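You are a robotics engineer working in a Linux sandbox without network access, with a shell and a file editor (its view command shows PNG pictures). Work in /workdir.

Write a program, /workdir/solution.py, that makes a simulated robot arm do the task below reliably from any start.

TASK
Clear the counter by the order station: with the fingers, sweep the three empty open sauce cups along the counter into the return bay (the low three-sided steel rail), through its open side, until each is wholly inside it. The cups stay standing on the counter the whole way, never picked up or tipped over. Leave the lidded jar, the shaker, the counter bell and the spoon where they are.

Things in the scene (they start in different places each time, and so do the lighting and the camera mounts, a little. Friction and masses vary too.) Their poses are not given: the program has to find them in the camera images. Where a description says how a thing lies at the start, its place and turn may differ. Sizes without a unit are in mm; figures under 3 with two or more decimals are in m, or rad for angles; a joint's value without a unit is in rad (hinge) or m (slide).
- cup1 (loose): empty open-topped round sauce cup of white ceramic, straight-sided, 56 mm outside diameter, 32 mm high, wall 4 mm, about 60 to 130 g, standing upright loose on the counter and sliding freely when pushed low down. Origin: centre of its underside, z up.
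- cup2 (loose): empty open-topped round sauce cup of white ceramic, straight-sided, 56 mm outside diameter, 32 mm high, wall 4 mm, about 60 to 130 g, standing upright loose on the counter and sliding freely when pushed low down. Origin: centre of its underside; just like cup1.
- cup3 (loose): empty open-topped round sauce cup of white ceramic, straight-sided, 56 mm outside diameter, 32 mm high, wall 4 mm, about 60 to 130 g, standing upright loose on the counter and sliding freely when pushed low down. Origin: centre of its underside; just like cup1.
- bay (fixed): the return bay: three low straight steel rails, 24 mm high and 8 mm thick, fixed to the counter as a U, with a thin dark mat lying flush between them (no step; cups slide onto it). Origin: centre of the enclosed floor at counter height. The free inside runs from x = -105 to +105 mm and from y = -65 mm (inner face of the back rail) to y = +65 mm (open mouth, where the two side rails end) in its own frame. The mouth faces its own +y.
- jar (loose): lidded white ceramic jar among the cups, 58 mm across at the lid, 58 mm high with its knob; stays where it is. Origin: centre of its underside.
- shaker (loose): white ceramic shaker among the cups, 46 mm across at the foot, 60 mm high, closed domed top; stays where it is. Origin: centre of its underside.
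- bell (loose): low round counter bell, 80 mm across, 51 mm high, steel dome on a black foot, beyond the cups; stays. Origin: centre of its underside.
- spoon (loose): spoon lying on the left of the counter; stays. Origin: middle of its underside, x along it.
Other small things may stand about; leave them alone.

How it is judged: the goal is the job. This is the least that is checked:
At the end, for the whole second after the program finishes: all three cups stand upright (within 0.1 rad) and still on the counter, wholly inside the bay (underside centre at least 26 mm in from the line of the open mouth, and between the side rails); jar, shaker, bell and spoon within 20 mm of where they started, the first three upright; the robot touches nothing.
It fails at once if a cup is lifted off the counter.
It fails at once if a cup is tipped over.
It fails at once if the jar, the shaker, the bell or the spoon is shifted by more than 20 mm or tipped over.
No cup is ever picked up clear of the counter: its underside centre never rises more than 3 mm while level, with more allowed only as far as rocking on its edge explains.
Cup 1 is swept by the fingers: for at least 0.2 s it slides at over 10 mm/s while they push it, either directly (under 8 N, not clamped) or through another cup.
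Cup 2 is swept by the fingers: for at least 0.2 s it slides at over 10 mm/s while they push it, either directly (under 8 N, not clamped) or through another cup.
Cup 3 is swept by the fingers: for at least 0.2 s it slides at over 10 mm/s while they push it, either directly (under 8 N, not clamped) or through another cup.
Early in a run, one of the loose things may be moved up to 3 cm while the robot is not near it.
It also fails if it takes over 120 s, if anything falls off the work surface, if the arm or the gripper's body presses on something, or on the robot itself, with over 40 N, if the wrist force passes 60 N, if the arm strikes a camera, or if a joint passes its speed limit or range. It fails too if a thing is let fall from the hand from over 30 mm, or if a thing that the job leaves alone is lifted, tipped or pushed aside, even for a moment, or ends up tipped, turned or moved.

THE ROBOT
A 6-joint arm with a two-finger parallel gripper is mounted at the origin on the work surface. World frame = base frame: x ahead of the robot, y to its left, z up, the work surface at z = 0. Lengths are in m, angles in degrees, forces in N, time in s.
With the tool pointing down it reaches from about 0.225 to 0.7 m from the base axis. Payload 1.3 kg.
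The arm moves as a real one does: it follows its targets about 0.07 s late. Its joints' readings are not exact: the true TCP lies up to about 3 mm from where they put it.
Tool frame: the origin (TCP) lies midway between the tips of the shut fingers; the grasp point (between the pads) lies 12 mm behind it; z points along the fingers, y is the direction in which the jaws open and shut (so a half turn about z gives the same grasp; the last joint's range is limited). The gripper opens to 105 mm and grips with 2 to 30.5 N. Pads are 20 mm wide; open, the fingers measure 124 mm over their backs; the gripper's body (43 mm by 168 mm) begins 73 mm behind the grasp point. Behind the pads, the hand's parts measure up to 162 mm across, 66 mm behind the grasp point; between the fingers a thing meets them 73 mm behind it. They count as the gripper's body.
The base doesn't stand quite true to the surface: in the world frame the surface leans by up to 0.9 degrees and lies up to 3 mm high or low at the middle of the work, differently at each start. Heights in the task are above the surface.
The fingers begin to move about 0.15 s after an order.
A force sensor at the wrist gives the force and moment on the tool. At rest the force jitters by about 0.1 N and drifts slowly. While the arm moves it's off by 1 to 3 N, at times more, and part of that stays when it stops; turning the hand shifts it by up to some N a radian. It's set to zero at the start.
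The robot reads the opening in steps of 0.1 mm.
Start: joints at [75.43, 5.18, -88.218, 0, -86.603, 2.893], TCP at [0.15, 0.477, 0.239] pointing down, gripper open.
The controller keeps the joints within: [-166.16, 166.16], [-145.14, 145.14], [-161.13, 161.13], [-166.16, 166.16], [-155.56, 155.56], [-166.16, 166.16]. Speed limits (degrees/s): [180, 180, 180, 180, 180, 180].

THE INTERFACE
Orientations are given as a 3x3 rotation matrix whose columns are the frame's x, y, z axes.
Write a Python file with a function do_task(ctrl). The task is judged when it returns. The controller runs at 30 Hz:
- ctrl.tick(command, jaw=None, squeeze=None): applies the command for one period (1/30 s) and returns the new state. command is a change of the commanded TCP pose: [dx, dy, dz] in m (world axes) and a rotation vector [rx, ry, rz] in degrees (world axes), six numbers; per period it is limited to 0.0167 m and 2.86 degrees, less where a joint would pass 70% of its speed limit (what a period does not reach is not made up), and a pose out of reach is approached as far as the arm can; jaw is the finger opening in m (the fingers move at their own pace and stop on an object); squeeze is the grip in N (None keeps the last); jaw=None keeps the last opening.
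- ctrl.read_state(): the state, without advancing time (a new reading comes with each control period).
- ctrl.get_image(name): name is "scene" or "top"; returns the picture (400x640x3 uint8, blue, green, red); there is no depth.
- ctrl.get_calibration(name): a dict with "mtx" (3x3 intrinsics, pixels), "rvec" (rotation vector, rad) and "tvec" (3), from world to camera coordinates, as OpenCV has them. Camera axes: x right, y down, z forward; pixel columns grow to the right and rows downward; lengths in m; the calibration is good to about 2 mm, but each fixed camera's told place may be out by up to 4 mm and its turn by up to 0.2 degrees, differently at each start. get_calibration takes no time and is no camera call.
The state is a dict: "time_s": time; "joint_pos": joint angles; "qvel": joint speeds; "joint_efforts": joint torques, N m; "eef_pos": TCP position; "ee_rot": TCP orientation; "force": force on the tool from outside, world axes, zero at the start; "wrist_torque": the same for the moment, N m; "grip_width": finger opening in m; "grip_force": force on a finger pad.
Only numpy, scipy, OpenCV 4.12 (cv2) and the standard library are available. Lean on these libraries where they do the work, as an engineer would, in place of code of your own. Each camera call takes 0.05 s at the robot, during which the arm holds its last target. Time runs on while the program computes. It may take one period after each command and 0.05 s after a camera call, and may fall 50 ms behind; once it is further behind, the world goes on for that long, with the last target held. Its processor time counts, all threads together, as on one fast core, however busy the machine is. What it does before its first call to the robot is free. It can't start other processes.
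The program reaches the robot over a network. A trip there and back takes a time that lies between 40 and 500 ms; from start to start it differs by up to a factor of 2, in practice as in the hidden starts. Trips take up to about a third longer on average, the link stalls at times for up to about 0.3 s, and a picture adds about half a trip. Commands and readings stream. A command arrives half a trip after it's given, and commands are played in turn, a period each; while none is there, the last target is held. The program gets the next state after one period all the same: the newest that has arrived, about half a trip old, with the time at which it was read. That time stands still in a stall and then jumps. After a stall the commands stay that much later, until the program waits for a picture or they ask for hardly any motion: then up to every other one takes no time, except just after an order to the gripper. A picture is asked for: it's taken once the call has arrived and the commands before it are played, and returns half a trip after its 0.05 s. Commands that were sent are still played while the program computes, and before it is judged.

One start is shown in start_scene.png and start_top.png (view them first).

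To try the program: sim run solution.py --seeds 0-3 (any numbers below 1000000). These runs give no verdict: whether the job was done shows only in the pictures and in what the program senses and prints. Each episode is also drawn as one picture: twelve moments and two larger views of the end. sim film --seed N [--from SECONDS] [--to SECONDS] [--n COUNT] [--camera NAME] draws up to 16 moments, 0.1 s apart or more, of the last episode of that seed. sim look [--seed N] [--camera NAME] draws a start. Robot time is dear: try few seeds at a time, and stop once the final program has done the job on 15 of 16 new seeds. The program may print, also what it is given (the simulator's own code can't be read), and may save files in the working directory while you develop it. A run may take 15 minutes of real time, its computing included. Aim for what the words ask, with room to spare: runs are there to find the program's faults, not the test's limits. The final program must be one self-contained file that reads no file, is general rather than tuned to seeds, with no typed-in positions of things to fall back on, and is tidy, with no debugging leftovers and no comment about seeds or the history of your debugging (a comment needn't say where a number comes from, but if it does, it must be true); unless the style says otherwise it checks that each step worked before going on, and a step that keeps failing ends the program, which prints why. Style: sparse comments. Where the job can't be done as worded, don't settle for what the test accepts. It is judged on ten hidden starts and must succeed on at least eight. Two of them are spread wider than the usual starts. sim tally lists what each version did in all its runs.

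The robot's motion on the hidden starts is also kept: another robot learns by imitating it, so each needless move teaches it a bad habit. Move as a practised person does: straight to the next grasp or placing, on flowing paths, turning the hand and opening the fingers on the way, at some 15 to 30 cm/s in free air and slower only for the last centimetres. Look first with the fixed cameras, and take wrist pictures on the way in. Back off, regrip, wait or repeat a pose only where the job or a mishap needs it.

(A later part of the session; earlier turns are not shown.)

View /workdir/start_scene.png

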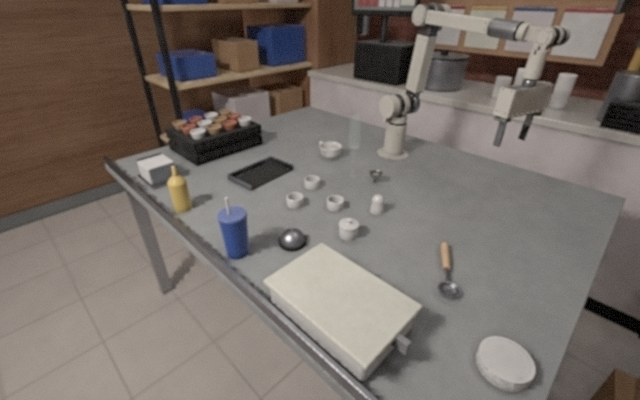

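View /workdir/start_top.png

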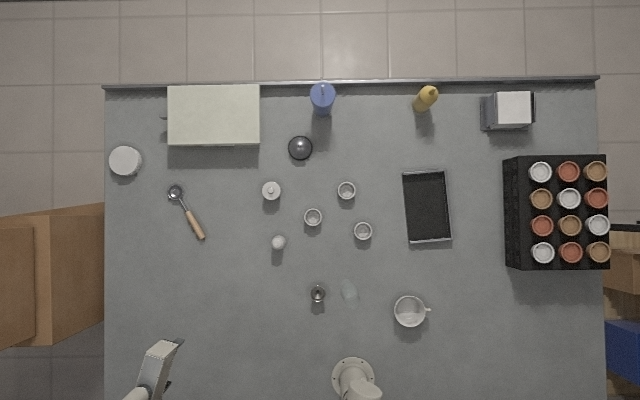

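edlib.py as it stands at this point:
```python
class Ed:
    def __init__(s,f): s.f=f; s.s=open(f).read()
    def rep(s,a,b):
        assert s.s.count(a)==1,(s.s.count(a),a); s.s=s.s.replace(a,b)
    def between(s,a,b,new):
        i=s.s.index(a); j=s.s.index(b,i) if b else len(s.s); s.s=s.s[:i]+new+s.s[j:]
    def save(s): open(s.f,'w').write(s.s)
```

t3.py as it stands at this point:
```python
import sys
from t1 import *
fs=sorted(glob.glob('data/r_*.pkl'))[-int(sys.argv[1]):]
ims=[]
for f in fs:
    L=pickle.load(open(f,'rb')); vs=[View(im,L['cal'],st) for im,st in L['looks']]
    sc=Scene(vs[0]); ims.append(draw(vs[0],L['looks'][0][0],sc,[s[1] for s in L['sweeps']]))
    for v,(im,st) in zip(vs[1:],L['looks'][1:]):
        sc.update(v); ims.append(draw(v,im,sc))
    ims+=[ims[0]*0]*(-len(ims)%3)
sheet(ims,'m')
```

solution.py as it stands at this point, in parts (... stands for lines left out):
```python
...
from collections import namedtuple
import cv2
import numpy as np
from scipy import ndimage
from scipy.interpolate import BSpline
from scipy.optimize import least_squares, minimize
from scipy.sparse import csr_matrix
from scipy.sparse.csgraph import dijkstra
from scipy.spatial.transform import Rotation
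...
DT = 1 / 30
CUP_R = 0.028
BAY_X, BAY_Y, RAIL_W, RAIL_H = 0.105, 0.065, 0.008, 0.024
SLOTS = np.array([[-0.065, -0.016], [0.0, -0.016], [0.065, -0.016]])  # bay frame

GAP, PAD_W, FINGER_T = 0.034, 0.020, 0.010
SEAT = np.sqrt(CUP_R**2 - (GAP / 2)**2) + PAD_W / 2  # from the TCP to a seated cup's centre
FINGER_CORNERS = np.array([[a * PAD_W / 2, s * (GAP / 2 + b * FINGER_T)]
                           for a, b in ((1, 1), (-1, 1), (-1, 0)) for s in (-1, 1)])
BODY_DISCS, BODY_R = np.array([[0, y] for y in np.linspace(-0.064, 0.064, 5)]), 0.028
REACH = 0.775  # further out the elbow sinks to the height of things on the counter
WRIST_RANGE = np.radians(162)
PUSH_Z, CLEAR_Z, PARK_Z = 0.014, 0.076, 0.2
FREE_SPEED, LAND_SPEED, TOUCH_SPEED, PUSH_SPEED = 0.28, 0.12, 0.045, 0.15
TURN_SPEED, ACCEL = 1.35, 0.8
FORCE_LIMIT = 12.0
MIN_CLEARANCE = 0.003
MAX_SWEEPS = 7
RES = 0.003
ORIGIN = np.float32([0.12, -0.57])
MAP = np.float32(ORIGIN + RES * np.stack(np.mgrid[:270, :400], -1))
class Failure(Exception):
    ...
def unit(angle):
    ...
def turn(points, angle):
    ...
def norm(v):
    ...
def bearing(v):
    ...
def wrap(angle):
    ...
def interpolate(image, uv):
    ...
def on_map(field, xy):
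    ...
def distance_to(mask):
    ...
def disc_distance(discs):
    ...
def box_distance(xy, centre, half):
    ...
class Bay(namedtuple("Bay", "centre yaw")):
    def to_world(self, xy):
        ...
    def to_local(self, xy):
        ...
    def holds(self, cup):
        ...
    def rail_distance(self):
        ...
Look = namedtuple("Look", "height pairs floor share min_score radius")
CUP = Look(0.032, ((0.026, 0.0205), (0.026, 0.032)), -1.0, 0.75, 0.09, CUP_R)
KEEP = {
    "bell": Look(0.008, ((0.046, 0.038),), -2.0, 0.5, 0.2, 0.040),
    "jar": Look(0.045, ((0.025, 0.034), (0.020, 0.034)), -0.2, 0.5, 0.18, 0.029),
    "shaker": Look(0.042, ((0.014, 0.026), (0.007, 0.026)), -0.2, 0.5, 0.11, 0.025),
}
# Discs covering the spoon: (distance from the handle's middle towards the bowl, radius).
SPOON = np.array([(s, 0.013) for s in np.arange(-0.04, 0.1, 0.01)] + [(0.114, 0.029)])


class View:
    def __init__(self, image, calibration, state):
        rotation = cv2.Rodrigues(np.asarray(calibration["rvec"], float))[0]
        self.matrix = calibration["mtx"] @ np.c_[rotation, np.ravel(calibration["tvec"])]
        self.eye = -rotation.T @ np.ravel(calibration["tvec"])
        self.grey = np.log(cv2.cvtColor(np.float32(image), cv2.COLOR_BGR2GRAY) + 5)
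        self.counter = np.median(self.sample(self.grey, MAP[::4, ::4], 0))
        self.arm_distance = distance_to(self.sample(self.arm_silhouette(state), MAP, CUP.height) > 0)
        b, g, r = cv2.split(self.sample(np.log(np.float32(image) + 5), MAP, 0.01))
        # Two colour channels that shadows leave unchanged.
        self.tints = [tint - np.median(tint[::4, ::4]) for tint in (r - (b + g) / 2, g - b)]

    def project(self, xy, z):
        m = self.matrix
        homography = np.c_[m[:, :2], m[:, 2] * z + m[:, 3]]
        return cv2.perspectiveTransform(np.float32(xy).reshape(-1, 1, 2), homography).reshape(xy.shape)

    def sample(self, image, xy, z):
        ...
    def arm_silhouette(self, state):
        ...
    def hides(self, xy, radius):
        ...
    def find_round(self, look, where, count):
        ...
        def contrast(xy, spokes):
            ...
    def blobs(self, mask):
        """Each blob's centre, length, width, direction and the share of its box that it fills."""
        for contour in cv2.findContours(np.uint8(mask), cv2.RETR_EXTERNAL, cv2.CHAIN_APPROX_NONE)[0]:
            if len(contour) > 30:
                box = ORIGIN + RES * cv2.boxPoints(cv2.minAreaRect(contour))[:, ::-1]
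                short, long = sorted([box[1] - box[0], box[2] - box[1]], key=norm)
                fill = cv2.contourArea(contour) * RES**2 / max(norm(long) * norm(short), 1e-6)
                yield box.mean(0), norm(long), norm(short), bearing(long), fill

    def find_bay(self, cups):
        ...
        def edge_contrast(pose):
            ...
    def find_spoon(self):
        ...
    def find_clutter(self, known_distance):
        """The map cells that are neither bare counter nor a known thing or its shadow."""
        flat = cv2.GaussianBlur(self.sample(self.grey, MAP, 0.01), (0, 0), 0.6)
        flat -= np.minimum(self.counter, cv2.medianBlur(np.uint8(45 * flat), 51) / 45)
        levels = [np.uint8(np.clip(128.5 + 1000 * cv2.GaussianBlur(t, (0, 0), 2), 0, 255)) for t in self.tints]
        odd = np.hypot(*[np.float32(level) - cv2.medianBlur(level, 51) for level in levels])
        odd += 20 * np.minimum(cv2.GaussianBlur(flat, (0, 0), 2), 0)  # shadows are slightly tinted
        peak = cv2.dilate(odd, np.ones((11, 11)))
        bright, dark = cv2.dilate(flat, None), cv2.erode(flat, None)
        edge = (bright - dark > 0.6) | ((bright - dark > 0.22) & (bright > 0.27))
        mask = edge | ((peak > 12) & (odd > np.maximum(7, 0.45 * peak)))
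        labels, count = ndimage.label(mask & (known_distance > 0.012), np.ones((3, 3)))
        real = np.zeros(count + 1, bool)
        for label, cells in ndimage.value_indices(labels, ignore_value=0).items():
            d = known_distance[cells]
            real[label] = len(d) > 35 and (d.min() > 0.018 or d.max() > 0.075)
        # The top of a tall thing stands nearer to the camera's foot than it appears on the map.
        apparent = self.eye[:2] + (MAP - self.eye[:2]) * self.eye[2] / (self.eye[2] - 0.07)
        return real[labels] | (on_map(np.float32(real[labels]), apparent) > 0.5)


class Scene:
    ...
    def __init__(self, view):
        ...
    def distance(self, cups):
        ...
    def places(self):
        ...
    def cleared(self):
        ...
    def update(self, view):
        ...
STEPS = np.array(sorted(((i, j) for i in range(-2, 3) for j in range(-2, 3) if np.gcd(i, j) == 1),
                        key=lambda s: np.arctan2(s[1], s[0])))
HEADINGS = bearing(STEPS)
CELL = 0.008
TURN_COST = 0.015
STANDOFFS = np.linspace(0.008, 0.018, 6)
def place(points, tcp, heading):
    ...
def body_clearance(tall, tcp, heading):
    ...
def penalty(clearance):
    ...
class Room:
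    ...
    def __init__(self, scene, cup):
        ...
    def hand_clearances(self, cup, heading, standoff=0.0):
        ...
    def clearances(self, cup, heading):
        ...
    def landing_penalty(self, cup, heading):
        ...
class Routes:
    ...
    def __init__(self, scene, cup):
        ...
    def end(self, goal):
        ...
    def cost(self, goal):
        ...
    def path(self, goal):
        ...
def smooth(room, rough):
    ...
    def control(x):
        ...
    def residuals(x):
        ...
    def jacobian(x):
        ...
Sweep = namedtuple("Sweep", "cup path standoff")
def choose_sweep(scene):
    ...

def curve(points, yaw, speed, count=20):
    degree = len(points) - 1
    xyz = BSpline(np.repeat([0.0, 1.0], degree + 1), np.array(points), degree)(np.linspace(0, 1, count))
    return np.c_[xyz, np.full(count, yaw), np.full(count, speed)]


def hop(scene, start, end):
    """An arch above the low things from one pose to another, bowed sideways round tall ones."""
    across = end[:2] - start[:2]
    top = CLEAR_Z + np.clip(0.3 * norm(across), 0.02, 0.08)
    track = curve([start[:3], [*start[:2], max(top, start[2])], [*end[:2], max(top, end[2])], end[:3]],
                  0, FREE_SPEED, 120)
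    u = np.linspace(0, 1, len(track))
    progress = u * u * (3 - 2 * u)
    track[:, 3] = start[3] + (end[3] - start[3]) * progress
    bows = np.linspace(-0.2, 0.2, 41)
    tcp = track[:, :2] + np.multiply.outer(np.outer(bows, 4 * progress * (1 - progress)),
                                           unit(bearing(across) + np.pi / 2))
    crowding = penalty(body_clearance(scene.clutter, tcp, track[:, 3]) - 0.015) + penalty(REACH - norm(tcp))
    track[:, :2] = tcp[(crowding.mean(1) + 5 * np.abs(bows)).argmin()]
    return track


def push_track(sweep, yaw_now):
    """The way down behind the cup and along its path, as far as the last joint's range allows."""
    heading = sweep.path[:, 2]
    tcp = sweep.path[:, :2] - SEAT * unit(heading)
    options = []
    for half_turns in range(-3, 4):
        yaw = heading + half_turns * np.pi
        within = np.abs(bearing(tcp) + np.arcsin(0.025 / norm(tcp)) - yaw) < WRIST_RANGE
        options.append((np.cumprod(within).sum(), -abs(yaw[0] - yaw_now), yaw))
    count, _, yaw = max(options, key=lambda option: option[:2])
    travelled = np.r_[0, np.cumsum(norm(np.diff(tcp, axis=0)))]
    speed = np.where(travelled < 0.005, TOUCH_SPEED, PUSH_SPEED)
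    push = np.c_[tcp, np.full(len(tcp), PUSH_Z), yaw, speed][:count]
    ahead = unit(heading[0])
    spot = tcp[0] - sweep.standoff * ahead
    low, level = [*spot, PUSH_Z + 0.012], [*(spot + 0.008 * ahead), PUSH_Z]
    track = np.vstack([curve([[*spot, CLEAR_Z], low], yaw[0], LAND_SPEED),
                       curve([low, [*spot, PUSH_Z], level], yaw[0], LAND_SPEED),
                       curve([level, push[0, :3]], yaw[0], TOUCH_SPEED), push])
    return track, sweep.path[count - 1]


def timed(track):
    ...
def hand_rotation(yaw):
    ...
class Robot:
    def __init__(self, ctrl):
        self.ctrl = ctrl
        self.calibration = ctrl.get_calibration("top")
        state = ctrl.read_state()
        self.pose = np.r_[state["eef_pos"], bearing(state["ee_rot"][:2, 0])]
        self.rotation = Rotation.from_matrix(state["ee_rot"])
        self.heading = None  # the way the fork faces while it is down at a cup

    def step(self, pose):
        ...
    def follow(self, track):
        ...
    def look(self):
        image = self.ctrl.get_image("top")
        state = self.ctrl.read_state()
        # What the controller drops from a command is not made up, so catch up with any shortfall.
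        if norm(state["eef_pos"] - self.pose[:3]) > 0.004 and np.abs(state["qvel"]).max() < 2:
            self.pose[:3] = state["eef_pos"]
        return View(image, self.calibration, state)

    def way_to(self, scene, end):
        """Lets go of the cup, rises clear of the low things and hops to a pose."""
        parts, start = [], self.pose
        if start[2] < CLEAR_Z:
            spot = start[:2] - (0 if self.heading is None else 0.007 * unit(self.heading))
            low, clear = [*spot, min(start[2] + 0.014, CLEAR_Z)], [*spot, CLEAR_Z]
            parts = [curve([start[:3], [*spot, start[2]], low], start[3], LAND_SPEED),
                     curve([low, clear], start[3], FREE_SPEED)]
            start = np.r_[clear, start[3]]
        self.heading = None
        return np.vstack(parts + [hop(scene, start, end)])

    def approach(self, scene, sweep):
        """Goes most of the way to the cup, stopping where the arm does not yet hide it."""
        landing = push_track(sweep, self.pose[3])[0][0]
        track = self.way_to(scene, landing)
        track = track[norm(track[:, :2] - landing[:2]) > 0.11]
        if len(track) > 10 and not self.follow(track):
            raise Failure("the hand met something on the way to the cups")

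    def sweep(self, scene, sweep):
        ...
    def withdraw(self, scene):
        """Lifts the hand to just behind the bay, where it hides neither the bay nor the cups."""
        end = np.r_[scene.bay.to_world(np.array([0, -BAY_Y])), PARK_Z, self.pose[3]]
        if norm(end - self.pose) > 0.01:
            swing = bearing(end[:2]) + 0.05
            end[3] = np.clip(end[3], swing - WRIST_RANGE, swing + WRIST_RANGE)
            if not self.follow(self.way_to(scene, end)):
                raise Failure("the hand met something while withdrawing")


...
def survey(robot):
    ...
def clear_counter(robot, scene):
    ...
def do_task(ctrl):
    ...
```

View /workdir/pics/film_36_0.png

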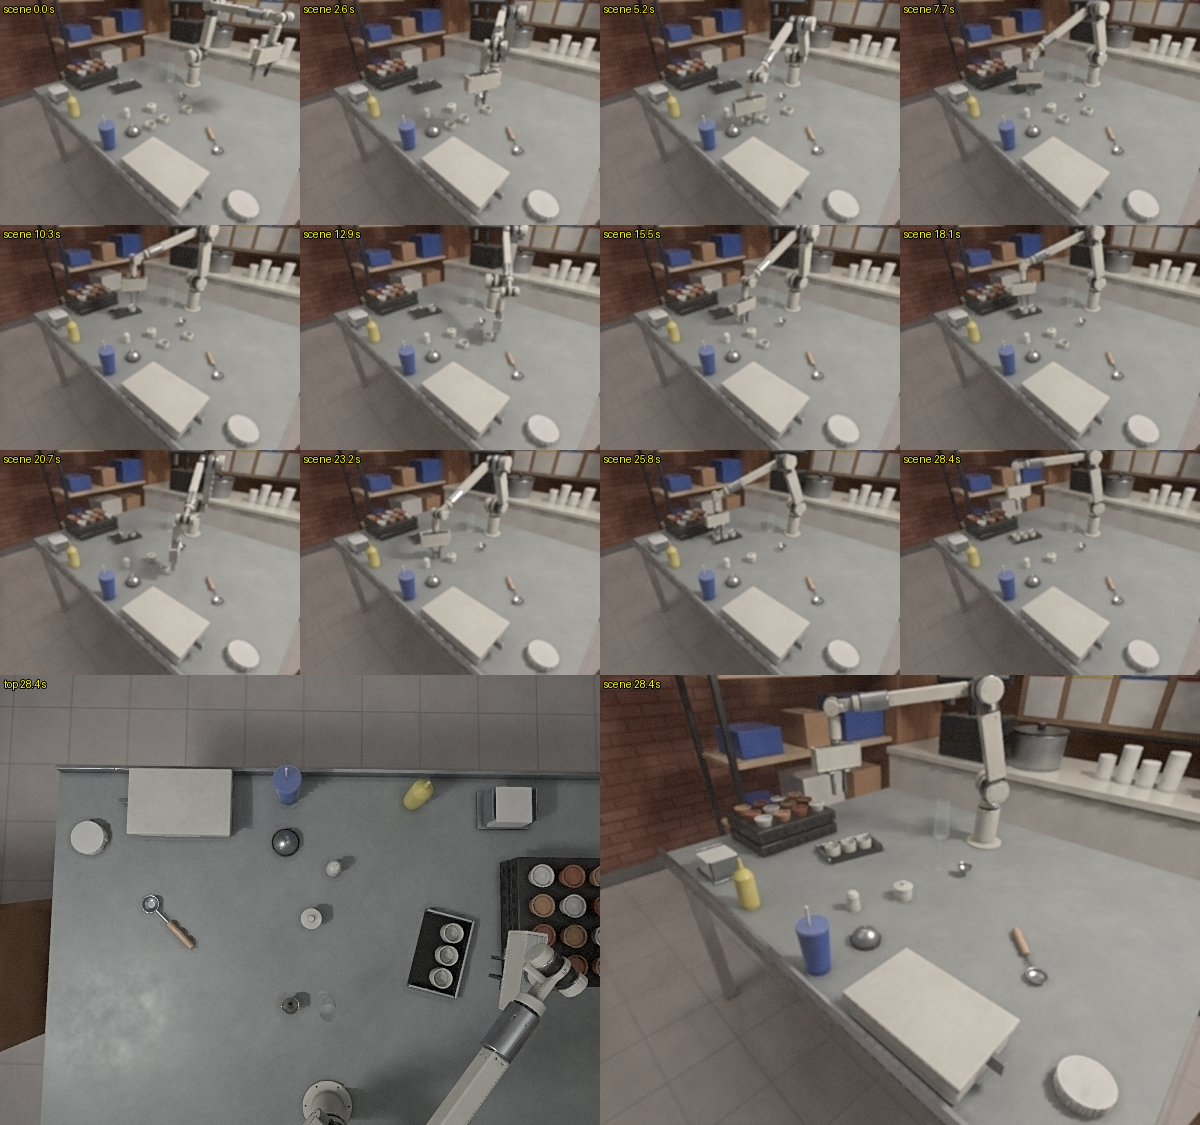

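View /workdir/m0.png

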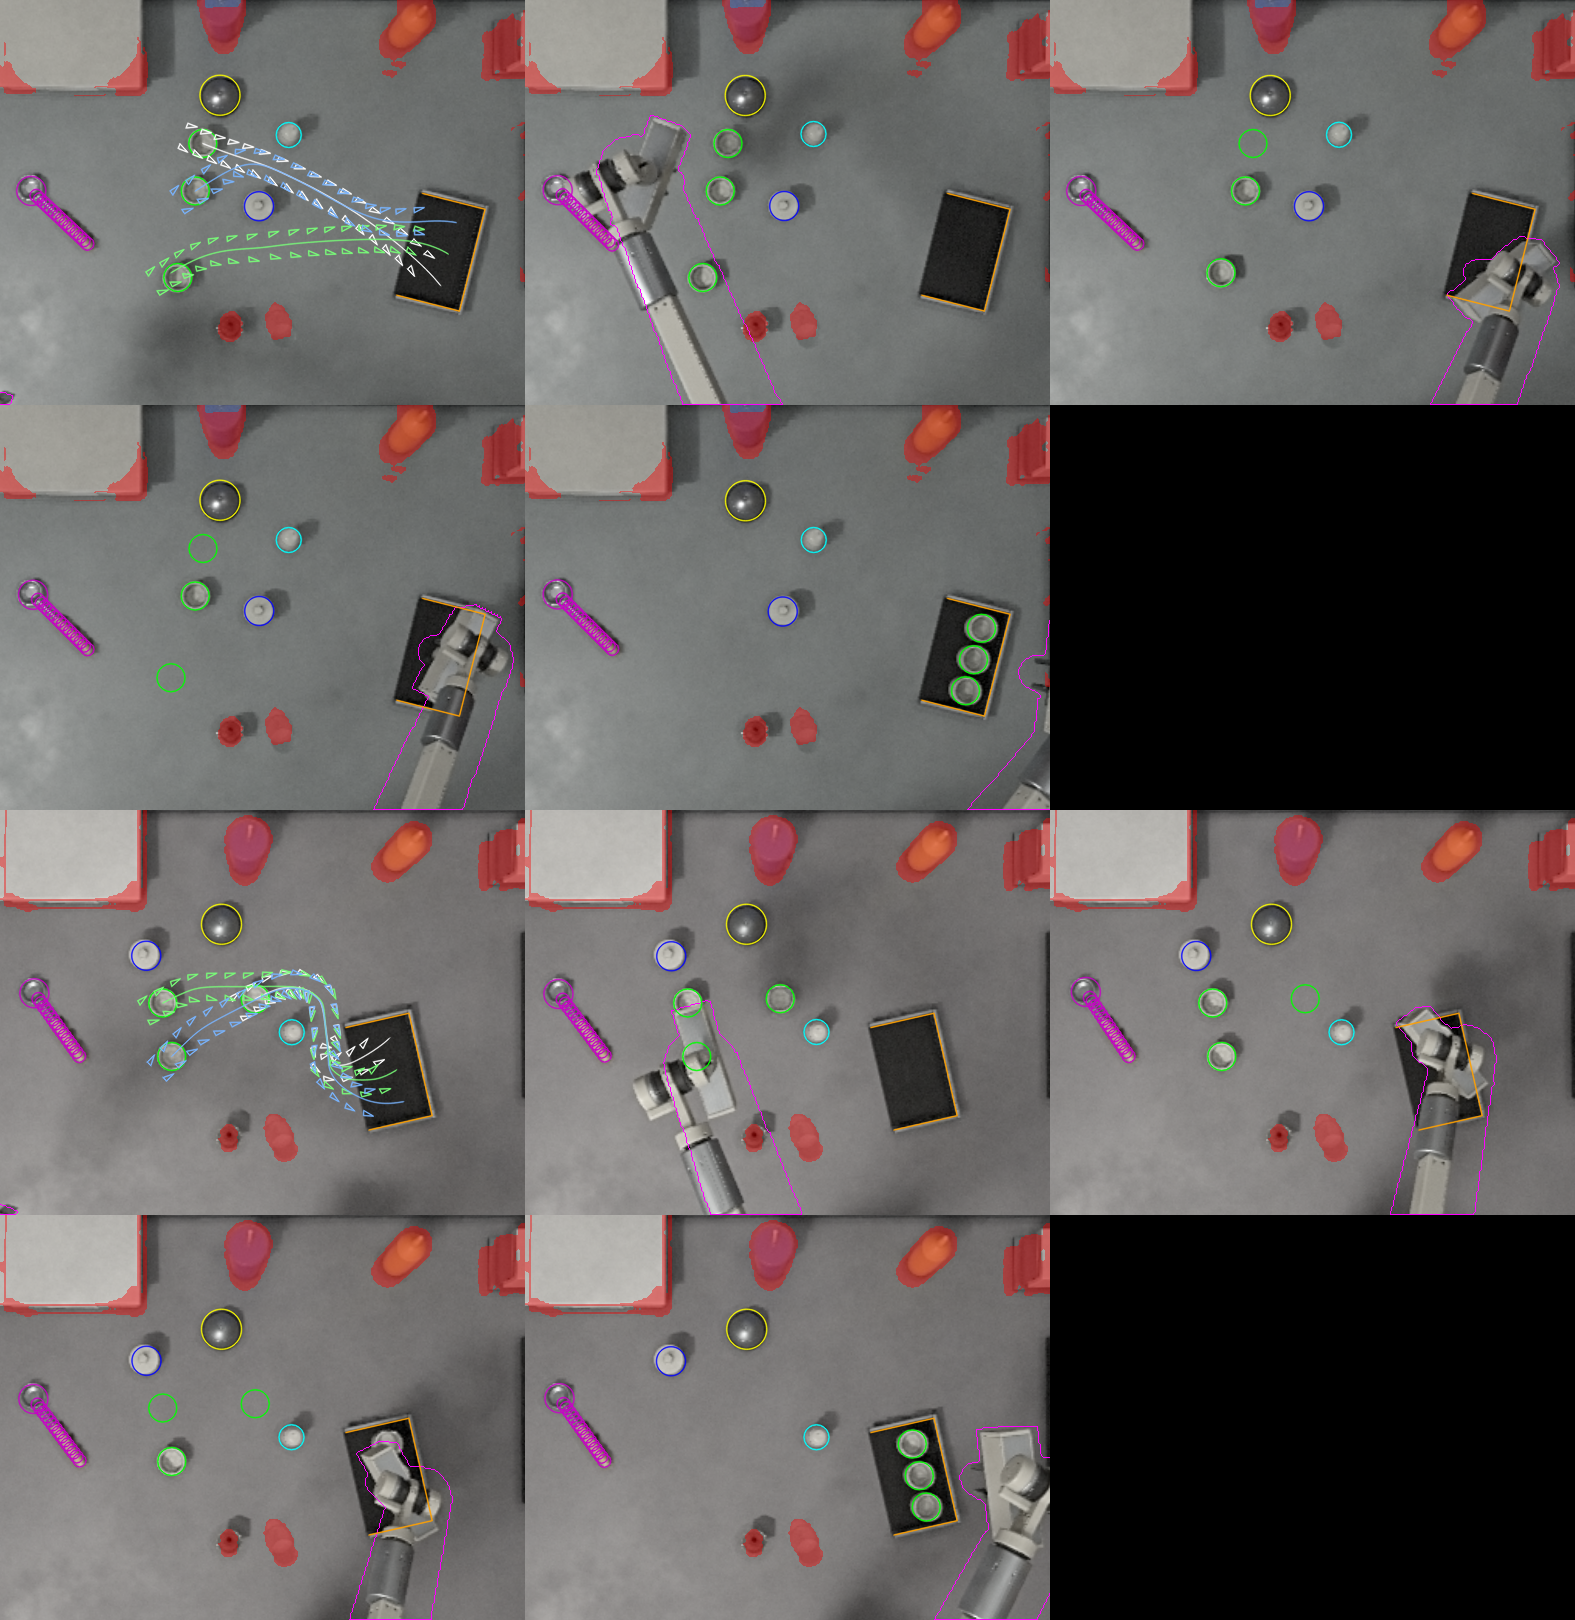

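```bash
cd /workdir; sim film --seed 0 --from 2.8 --to 8.8 --n 16 --camera top
```

```text
picture: /workdir/pics/part_0_0.png
```

View /workdir/pics/part_0_0.png

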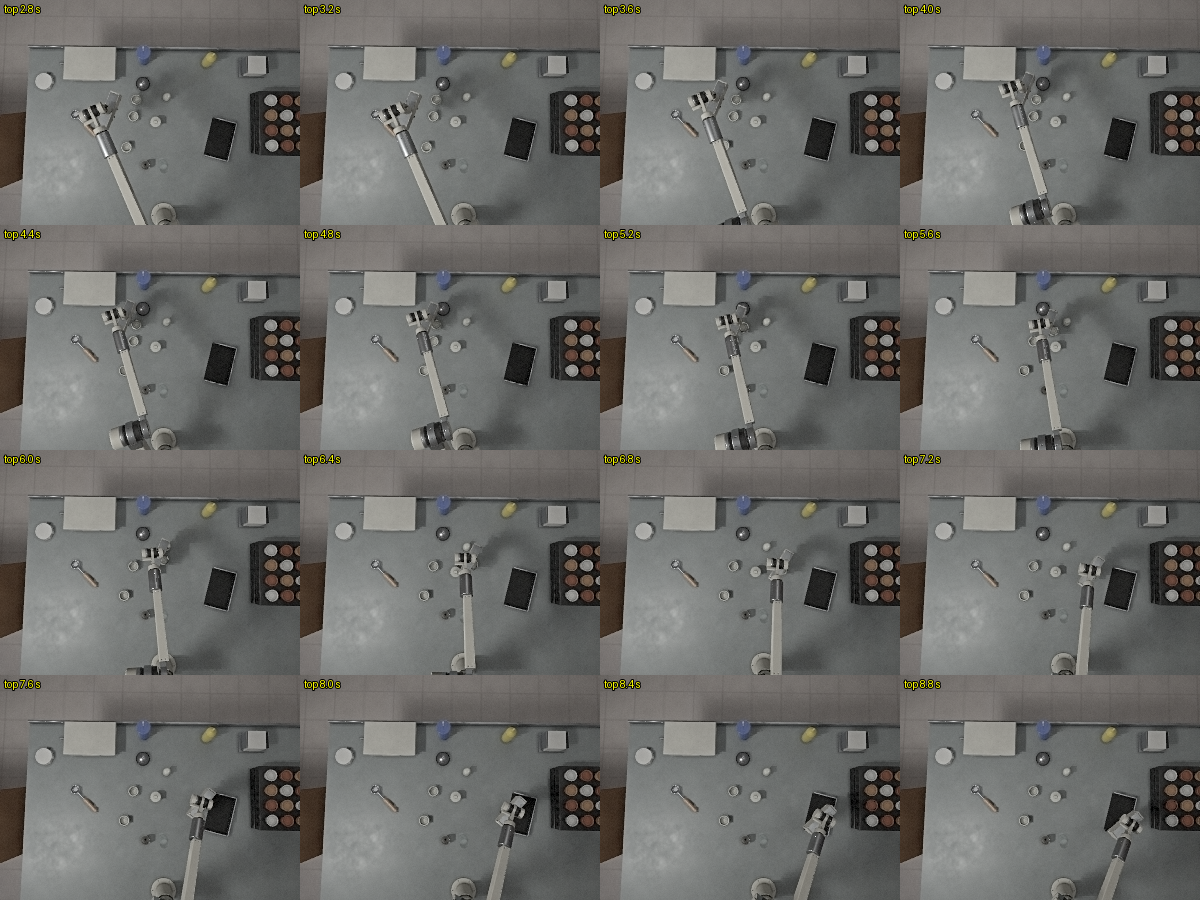

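```bash
cd /workdir; python3 -c "
import cv2,numpy as np
o=[]
for s in range(6):
    e=cv2.imread(f'pics/film_33_{s}.png')[675:,:600]; o.append(e[130:370,150:400])
o.append(cv2.imread('pics/film_36_0.png')[675:,:600][130:370,150:400])
a=cv2.imread('pics/film_33_0.png')
T=[a[r*225:(r+1)*225,c*300:(c+1)*300].astype('f4') for r in range(3) for c in range(4)]
cv2.imwrite('m.png',np.vstack([np.hstack([np.clip(128+4*(cv2.GaussianBlur(t-T[0],(0,0),.7)),0,255) for t in T[i:i+4]]) for i in (0,4,8)]).astype('u1'))
for s in range(6):
    a=cv2.imread(f'pics/film_33_{s}.png')
    T=[cv2.GaussianBlur(a[r*225:(r+1)*225,c*300:(c+1)*300].astype('f4').mean(2),(0,0),.8)[90:170,90:240] for r in range(3) for c in range(4)]
    print(s,[int(abs(t-T[0]).max()) for t in T])
"
```

```text
0 [0, 3, 5, 8, 7, 7, 8, 10, 27, 24, 24, 24]
1 [0, 10, 9, 9, 9, 9, 16, 16, 16, 16, 18, 18]
2 [0, 2, 4, 6, 6, 9, 11, 11, 12, 13, 13, 13]
3 [0, 1, 4, 4, 3, 3, 4, 4, 5, 7, 7, 7]
4 [0, 2, 3, 5, 5, 7, 6, 7, 10, 10, 10, 10]
5 [0, 4, 5, 7, 8, 9, 9, 12, 14, 18, 20, 20]
```

View /workdir/m.png

View /workdir/pics/film_33_0.png

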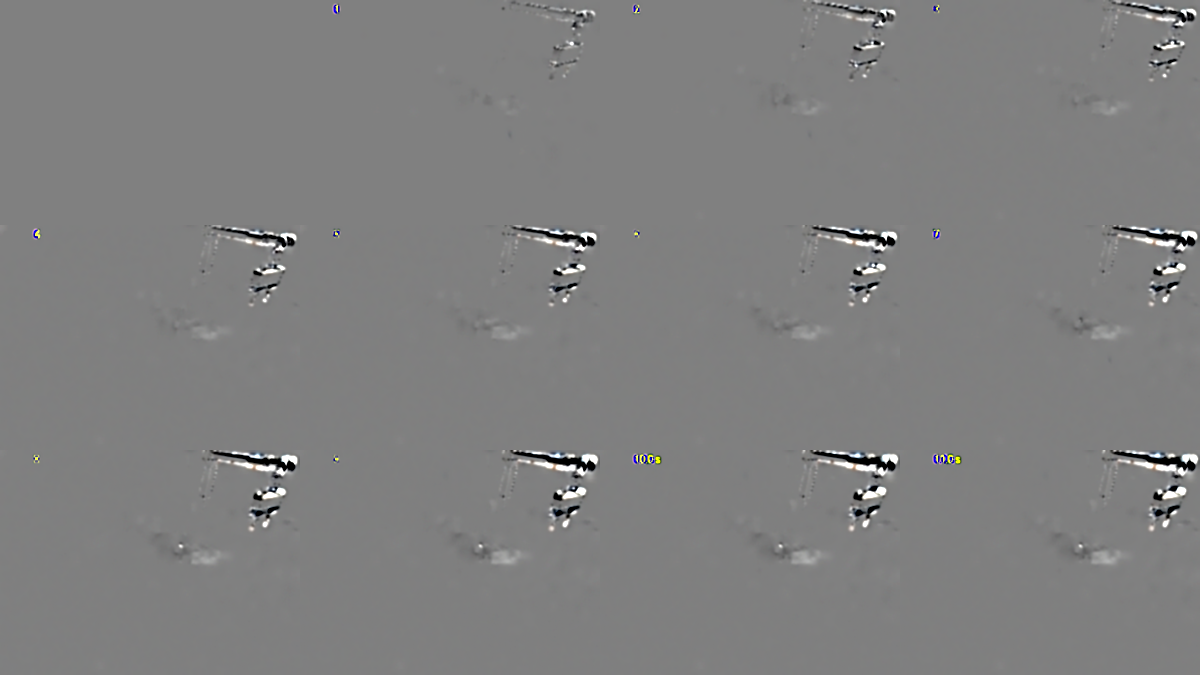

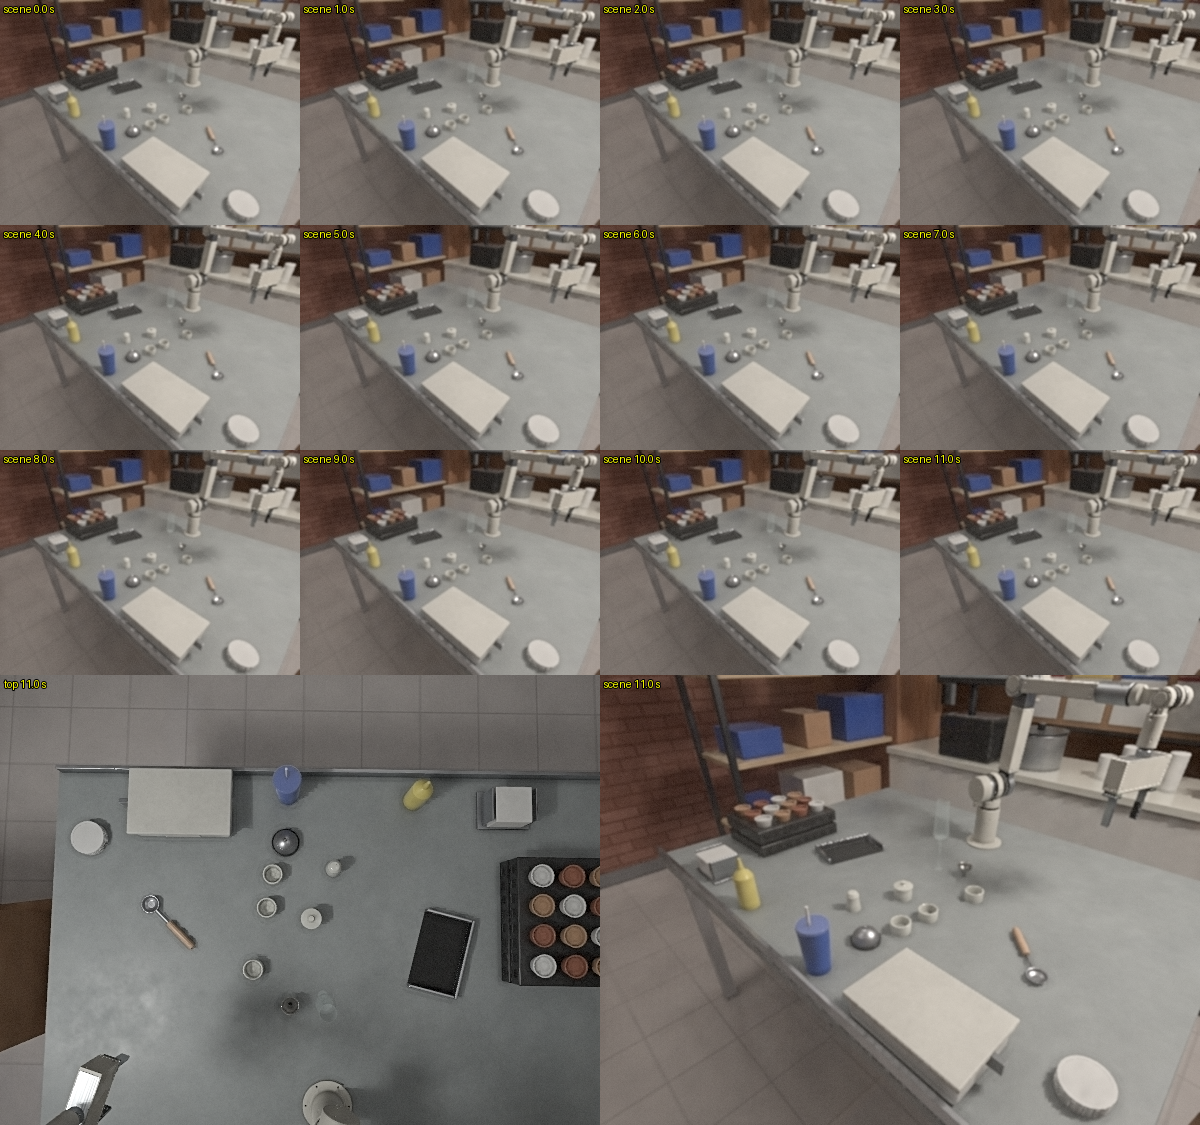

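```bash
cd /workdir; python3 - <<'E'
from edlib import Ed
e=Ed('solution.py')
e.between("class View:","        b, g, r = cv2.split",'''class Camera:
    def __init__(self, calibration):
        rotation, shift = cv2.Rodrigues(np.asarray(calibration["rvec"], float))[0], np.ravel(calibration["tvec"])
        self.matrix = calibration["mtx"] @ np.c_[rotation, shift]
        self.eye = -rotation.T @ shift

    def sample(self, image, xy, z):
        """The image's values at world points of height z."""
        m = self.matrix
        homography = np.c_[m[:, :2], m[:, 2] * z + m[:, 3]]
        uv = cv2.perspectiveTransform(np.float32(xy).reshape(-1, 1, 2), homography)
        return interpolate(image, uv.reshape(xy.shape))

    def apparent(self, xy, z, plane):
        """Where on a lower plane a point of height z appears to be."""
        return self.eye[:2] + (xy - self.eye[:2]) * (self.eye[2] - plane) / (self.eye[2] - z)

    def arm_outlines(self, pose):
        """Convex outlines of what the hand and forearm hide at the height of the cups' rims."""
        tcp, z = pose[:2], pose[2]
        span, rise = norm(tcp), z + WRIST_Z - SHOULDER_Z
        chord = np.hypot(span, rise)
        lift = np.arctan2(rise, span) + np.arccos(min(1, (UPPER**2 + chord**2 - FORE**2) / (2 * UPPER * chord)))
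        ring = unit(np.arange(12) * np.pi / 6)
        body = tcp + turn(np.array([[a * 0.024, b * 0.086] for a in (-1, 1) for b in (-1, 1)]), pose[3])
        wrist = tcp + turn(ring * (0.045, 0.058), bearing(tcp)), z + WRIST_Z + 0.02
        elbow = tcp / span * UPPER * np.cos(lift) + 0.06 * ring, SHOULDER_Z + UPPER * np.sin(lift)
        parts = [[(tcp + 0.028 * ring, z), wrist], [(body, z + 0.08), (body, z + 0.18)], [wrist, elbow]]
        return [cv2.convexHull(np.float32(np.vstack([self.apparent(*end, CUP.height) for end in part])))
                for part in parts]

    def sees(self, cup, pose):
        return all(cv2.pointPolygonTest(outline, tuple(map(float, cup)), True) < -CUP_R - 0.006
                   for outline in self.arm_outlines(pose))


class View:
    def __init__(self, camera, image, pose):
        self.camera, self.sample = camera, camera.sample
        self.grey = np.log(cv2.cvtColor(np.float32(image), cv2.COLOR_BGR2GRAY) + 5)
        self.counter = np.median(self.sample(self.grey, MAP[::4, ::4], 0))
        arm = np.zeros(MAP.shape[:2], np.uint8)
        for outline in camera.arm_outlines(pose):
            cv2.fillConvexPoly(arm, np.int32(np.round((outline - ORIGIN)[..., ::-1] / RES)), 1)
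        self.arm_distance = distance_to(arm > 0)
''')
e.between("    def project(self","    def hides","")
e.rep("""        apparent = self.eye[:2] + (MAP - self.eye[:2]) * self.eye[2] / (self.eye[2] - 0.07)
""","")
e.rep("on_map(np.float32(real[labels]), apparent)","on_map(np.float32(real[labels]), self.camera.apparent(MAP, 0.07, 0))")
e.rep("REACH = 0.775","UPPER, FORE, SHOULDER_Z, WRIST_Z, ARM_OFFSET = 0.33, 0.47, 0.2, 0.26, 0.025\nREACH = 0.775")
e.rep('''                box = ORIGIN + RES * cv2.boxPoints(cv2.minAreaRect(contour))[:, ::-1]
                short, long = sorted([box[1] - box[0], box[2] - box[1]], key=norm)
                fill = cv2.contourArea(contour) * RES**2 / max(norm(long) * norm(short), 1e-6)
                yield box.mean(0), norm(long), norm(short), bearing(long), fill
''','''                centre, sides, _ = cv2.minAreaRect(contour)
                m = cv2.moments(contour)
                yaw = np.arctan2(2 * m["mu11"], m["mu02"] - m["mu20"]) / 2
                fill = m["m00"] / max(sides[0] * sides[1], 1)
                yield ORIGIN + RES * np.array(centre[::-1]), RES * max(sides), RES * min(sides), yaw, fill
''')
e.rep('self.calibration = ctrl.get_calibration("top")','self.camera = Camera(ctrl.get_calibration("top"))')
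e.rep("View(image, self.calibration, state)","View(self.camera, image, self.pose)")
e.rep('''        """Goes most of the way to the cup, stopping where the arm does not yet hide it."""
        landing = push_track(sweep, self.pose[3])[0][0]
        track = self.way_to(scene, landing)
        track = track[norm(track[:, :2] - landing[:2]) > 0.11]
        if len(track) > 10 and not self.follow(track):
''','''        """Goes as far towards the cup as it can without hiding it from the camera."""
        track = self.way_to(scene, push_track(sweep, self.pose[3])[0][0])
        while len(track) > 10 and not self.camera.sees(sweep.cup, track[-1]):
            track = track[:-2]
        if not self.follow(track):
''')
e.between("def hop(","    u = np.linspace(0, 1, len(track))",'''def hop(scene, start, end):
    """An arch above the low things from one pose to another, bowed sideways round tall ones."""
    across = end[:2] - start[:2]
    top = CLEAR_Z + min(0.3 * norm(across), 0.08)
    track = curve([start[:3], [*start[:2], max(top, start[2])], [*end[:2], max(top, end[2])], end[:3]],
                  0, FREE_SPEED, 120)
''')
e.rep("        within = np.abs(bearing(tcp) + np.arcsin(0.025 / norm(tcp)) - yaw) < WRIST_RANGE","        within = np.abs(base_angle(tcp) - yaw) < WRIST_RANGE")
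e.rep("def push_track(",'''def base_angle(tcp):
    return bearing(tcp) + np.arcsin(ARM_OFFSET / norm(tcp))


def push_track(''')
e.rep("swing = bearing(end[:2]) + 0.05","swing = base_angle(end[:2])")
e.rep("np.array([0, -BAY_Y])), PARK_Z","np.array([0, -0.04])), PARK_Z")
e.rep("to just behind the bay, where it hides neither the bay nor the cups","over the back of the bay, where it hides none of the cups")
e.rep("if start[2] < CLEAR_Z:","if start[2] < CLEAR_Z - 0.002:")
e.save()
e=Ed('t1.py'); e.rep("def draw(","def mk(im,cal,st): return View(Camera(cal),im,np.r_[st['eef_pos'],bearing(st['ee_rot'][:2,0])])\ndef draw("); e.rep("v=View(","v=mk("); e.save()
e=Ed('t3.py'); e.rep("[View(","[mk("); e.save()
E
export OMP_NUM_THREADS=1 OPENBLAS_NUM_THREADS=1; python3 t1.py | cut -c1-150|tail -4; cat solution.py wrap.py > dev.py; sim run dev.py --seeds 2-7; python3 t3.py 6
```

```text
22 0.43 4 [0.46 cl=[15, 29, 46, 64] so=16 sl=4] [0.32 cl=[15, 31, 86, 99] so=18 sl=4] [0.33 cl=[14, 18, 79, 99] so=18 sl=4]
23 0.51 4 [0.38 cl=[16, 33, 85, 99] so=18 sl=1] [0.37 cl=[15, 34, 46, 99] so=18 sl=2] [0.31 cl=[14, 18, 58, 99] so=18 sl=3]
24 0.41 4 [0.50 cl=[13, 15, 49, 99] so=18 sl=3] [0.68 cl=[13, 16, 40, 99] so=18 sl=4] [0.30 cl=[13, 15, 37, 99] so=18 sl=5]
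25 0.49 4 [0.53 cl=[15, 23, 80, 94] so=18 sl=1] [0.33 cl=[15, 22, 99, 99] so=18 sl=2] [0.27 cl=[13, 18, 21, 99] so=18 sl=3]
seed 2: ran (33.67 s, 0.66 s of it while the program computed)
  peaks (forces smoothed over 0.04 s; joint_speed as a share of its limit): {'wrist_N': 1.46, 'joint_speed': 0.48}
  printed:
      plan 0.52s [ 0.697 -0.02 ] -> [ 65. -16.] cl [11, 24, 23, 57] 4
      look t=3.8 all moved [ 1  0 28  2  2  0  0  0  0  1  1] bay []
      plan 0.41s [ 0.696 -0.02 ] -> [ 65. -16.] cl [11, 24, 23, 57] 4
      look t=9.4     moved [0 0 0 1 1 2 2 4 4 0 0] bay [[65, -16]]
      plan 0.41s [0.483 0.287] -> [ -0. -16.] cl [10, 30, 35, 99] 4
      look t=19.0     moved [0 0 0 0 1 0 0 1 1 0 0] bay [[65, -16], [0, -16]]
      plan 0.46s [0.575 0.223] -> [-65. -16.] cl [4, 10, 35, 99] 4
      look t=32.2 all moved [4 4 5 0 1 0 0 0 0 0 0] bay [[65, -12], [0, -12], [-64, -11]]
    All three cups are in the bay.
       r_1799217079574.pkl
seed 3: ran (31.88 s, 0.63 s of it while the program computed)
  peaks (forces smoothed over 0.04 s; joint_speed as a share of its limit): {'wrist_N': 31.97, 'joint_speed': 0.48}
  printed:
      plan 0.31s [ 0.48  -0.077] -> [ 65. -16.] cl [15, 38, 99, 99] 4
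      look t=3.5 all moved [0 0 1 0 0 0 0 1 1 0 0] bay []
    The hand met resistance and backed out.
      look t=7.5 all moved [8 1 0 0 0 0 0 1 1 0 0] bay []
      plan 0.28s [ 0.472 -0.078] -> [ 65. -16.] cl [15, 39, 99, 99] 4
      look t=12.0     moved [0 0 0 0 0 0 0 2 2 0 0] bay [[65, -16]]
      plan 0.33s [0.643 0.056] -> [  0. -16.] cl [14, 18, 47, 99] 4
      look t=20.1     moved [0 0 0 1 1 0 0 1 1 0 0] bay [[65, -16], [0, -16]]
      plan 0.30s [0.519 0.378] -> [-65. -16.] cl [13, 18, 86, 99] 4
      look t=30.4 all moved [5 3 4 1 1 0 0 1 1 0 0] bay [[64, -20], [-1, -19], [-67, -19]]
    All three cups are in the bay.
       r_1799217072699.pkl
seed 4: ran (26.78 s, 0.72 s of it while the program computed)
  peaks (forces smoothed over 0.04 s; joint_speed as a share of its limit): {'wrist_N': 1.16, 'joint_speed': 0.45}
  printed:
      plan 0.42s [ 0.71  -0.091] -> [ 65. -16.] cl [16, 30, 50, 39] 4
      look t=3.7 all moved [  0   0 144   1   1   0   0   2   2   2   2] bay []
      plan 0.37s [ 0.71  -0.091] -> [ 65. -16.] cl [16, 31, 50, 40] 4
      look t=8.2     moved [ 1 79  0  1  0  1  1  2  2  2  2] bay [[65, -16]]
      plan 0.23s [0.47  0.089] -> [  0. -16.] cl [15, 21, 64, 99] 4
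      look t=14.9     moved [0 0 0 0 0 0 0 0 0 0 0] bay [[65, -16], [0, -16]]
      plan 0.26s [0.453 0.231] -> [-65. -16.] cl [14, 18, 43, 99] 4
      look t=25.3 all moved [4 2 3 0 0 0 0 1 1 0 0] bay [[61, -17], [-67, -16], [-3, -16]]
    All three cups are in the bay.
       r_1799217061752.pkl
seed 5: ran (25.98 s, 0.47 s of it while the program computed)
  peaks (forces smoothed over 0.04 s; joint_speed as a share of its limit): {'wrist_N': 1.58, 'joint_speed': 0.43}
  printed:
      plan 0.40s [ 0.713 -0.003] -> [ 65. -16.] cl [16, 23, 52, 31] 4
      look t=3.6     moved [0 0 0 1 1 0 0 0 0 1 1] bay []
      look t=8.8     moved [23  1  0  1  1  0  0  0  0  0  0] bay [[65, -16]]
      plan 0.28s [0.497 0.174] -> [ -0. -16.] cl [15, 27, 56, 99] 4
      look t=15.8     moved [0 0 0 0 1 0 0 1 1 0 0] bay [[65, -16], [0, -16]]
      plan 0.23s [0.584 0.188] -> [-65. -16.] cl [13, 18, 47, 99] 4
      look t=24.5 all moved [3 3 2 0 1 0 0 1 1 0 0] bay [[64, -13], [-66, -14], [-1, -14]]
    All three cups are in the bay.
       r_1799217061538.pkl
seed 6: ran (27.42 s, 0.47 s of it while the program computed)
  peaks (forces smoothed over 0.04 s; joint_speed as a share of its limit): {'wrist_N': 1.94, 'joint_speed': 0.46}
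  printed:
      plan 0.40s [0.425 0.086] -> [-65. -16.] cl [16, 30, 42, 99] 4
      look t=3.5     moved [1 0 0 1 3 1 1 2 2 1 1] bay []
      look t=8.6     moved [1 0 0 1 1 1 1 2 2 1 1] bay [[-65, -16]]
      plan 0.35s [0.397 0.226] -> [  0. -16.] cl [15, 28, 33, 99] 4
      look t=16.0     moved [1 0 0 0 1 1 1 1 1 0 0] bay [[-65, -16], [0, -16]]
      plan 0.37s [0.658 0.256] -> [ 65. -16.] cl [14, 18, 21, 37] 4
      look t=25.9 all moved [3 2 2 1 1 0 0 2 2 0 0] bay [[-64, -19], [1, -17], [65, -18]]
    All three cups are in the bay.
       r_1799217121414.pkl
seed 7: ran (24.06 s, 0.53 s of it while the program computed)
  peaks (forces smoothed over 0.04 s; joint_speed as a share of its limit): {'wrist_N': 1.84, 'joint_speed': 0.5}
  printed:
      plan 0.24s [ 0.503 -0.07 ] -> [-65. -16.] cl [16, 30, 99, 99] 4
      look t=3.6 all moved [ 0  0 24  0  1  1  1  0  0  0  0] bay []
      plan 0.26s [ 0.503 -0.07 ] -> [-65. -16.] cl [16, 30, 99, 99] 4
      look t=7.1     moved [0 0 0 0 0 1 1 1 1 0 0] bay [[-65, -16]]
      plan 0.23s [ 0.735 -0.023] -> [  0. -16.] cl [15, 35, 75, 30] 4
      look t=12.9     moved [0 0 0 0 0 0 0 1 1 0 0] bay [[-65, -16], [0, -16]]
      plan 0.38s [0.579 0.192] -> [ 65. -16.] cl [13, 19, 29, 99] 4
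      look t=22.6 all moved [1 2 3 1 1 0 0 1 1 0 0] bay [[64, -17], [1, -17], [-63, -18]]
    All three cups are in the bay.
       r_1799217113220.pkl
seed 2 drawn, picture: /workdir/pics/film_42_2.png
seed 3 drawn, picture: /workdir/pics/film_42_3.png
seed 4 drawn, picture: /workdir/pics/film_42_4.png
seed 5 drawn, picture: /workdir/pics/film_42_5.png
seed 6 drawn, picture: /workdir/pics/film_42_6.png
seed 7 drawn, picture: /workdir/pics/film_42_7.png
6 run
```

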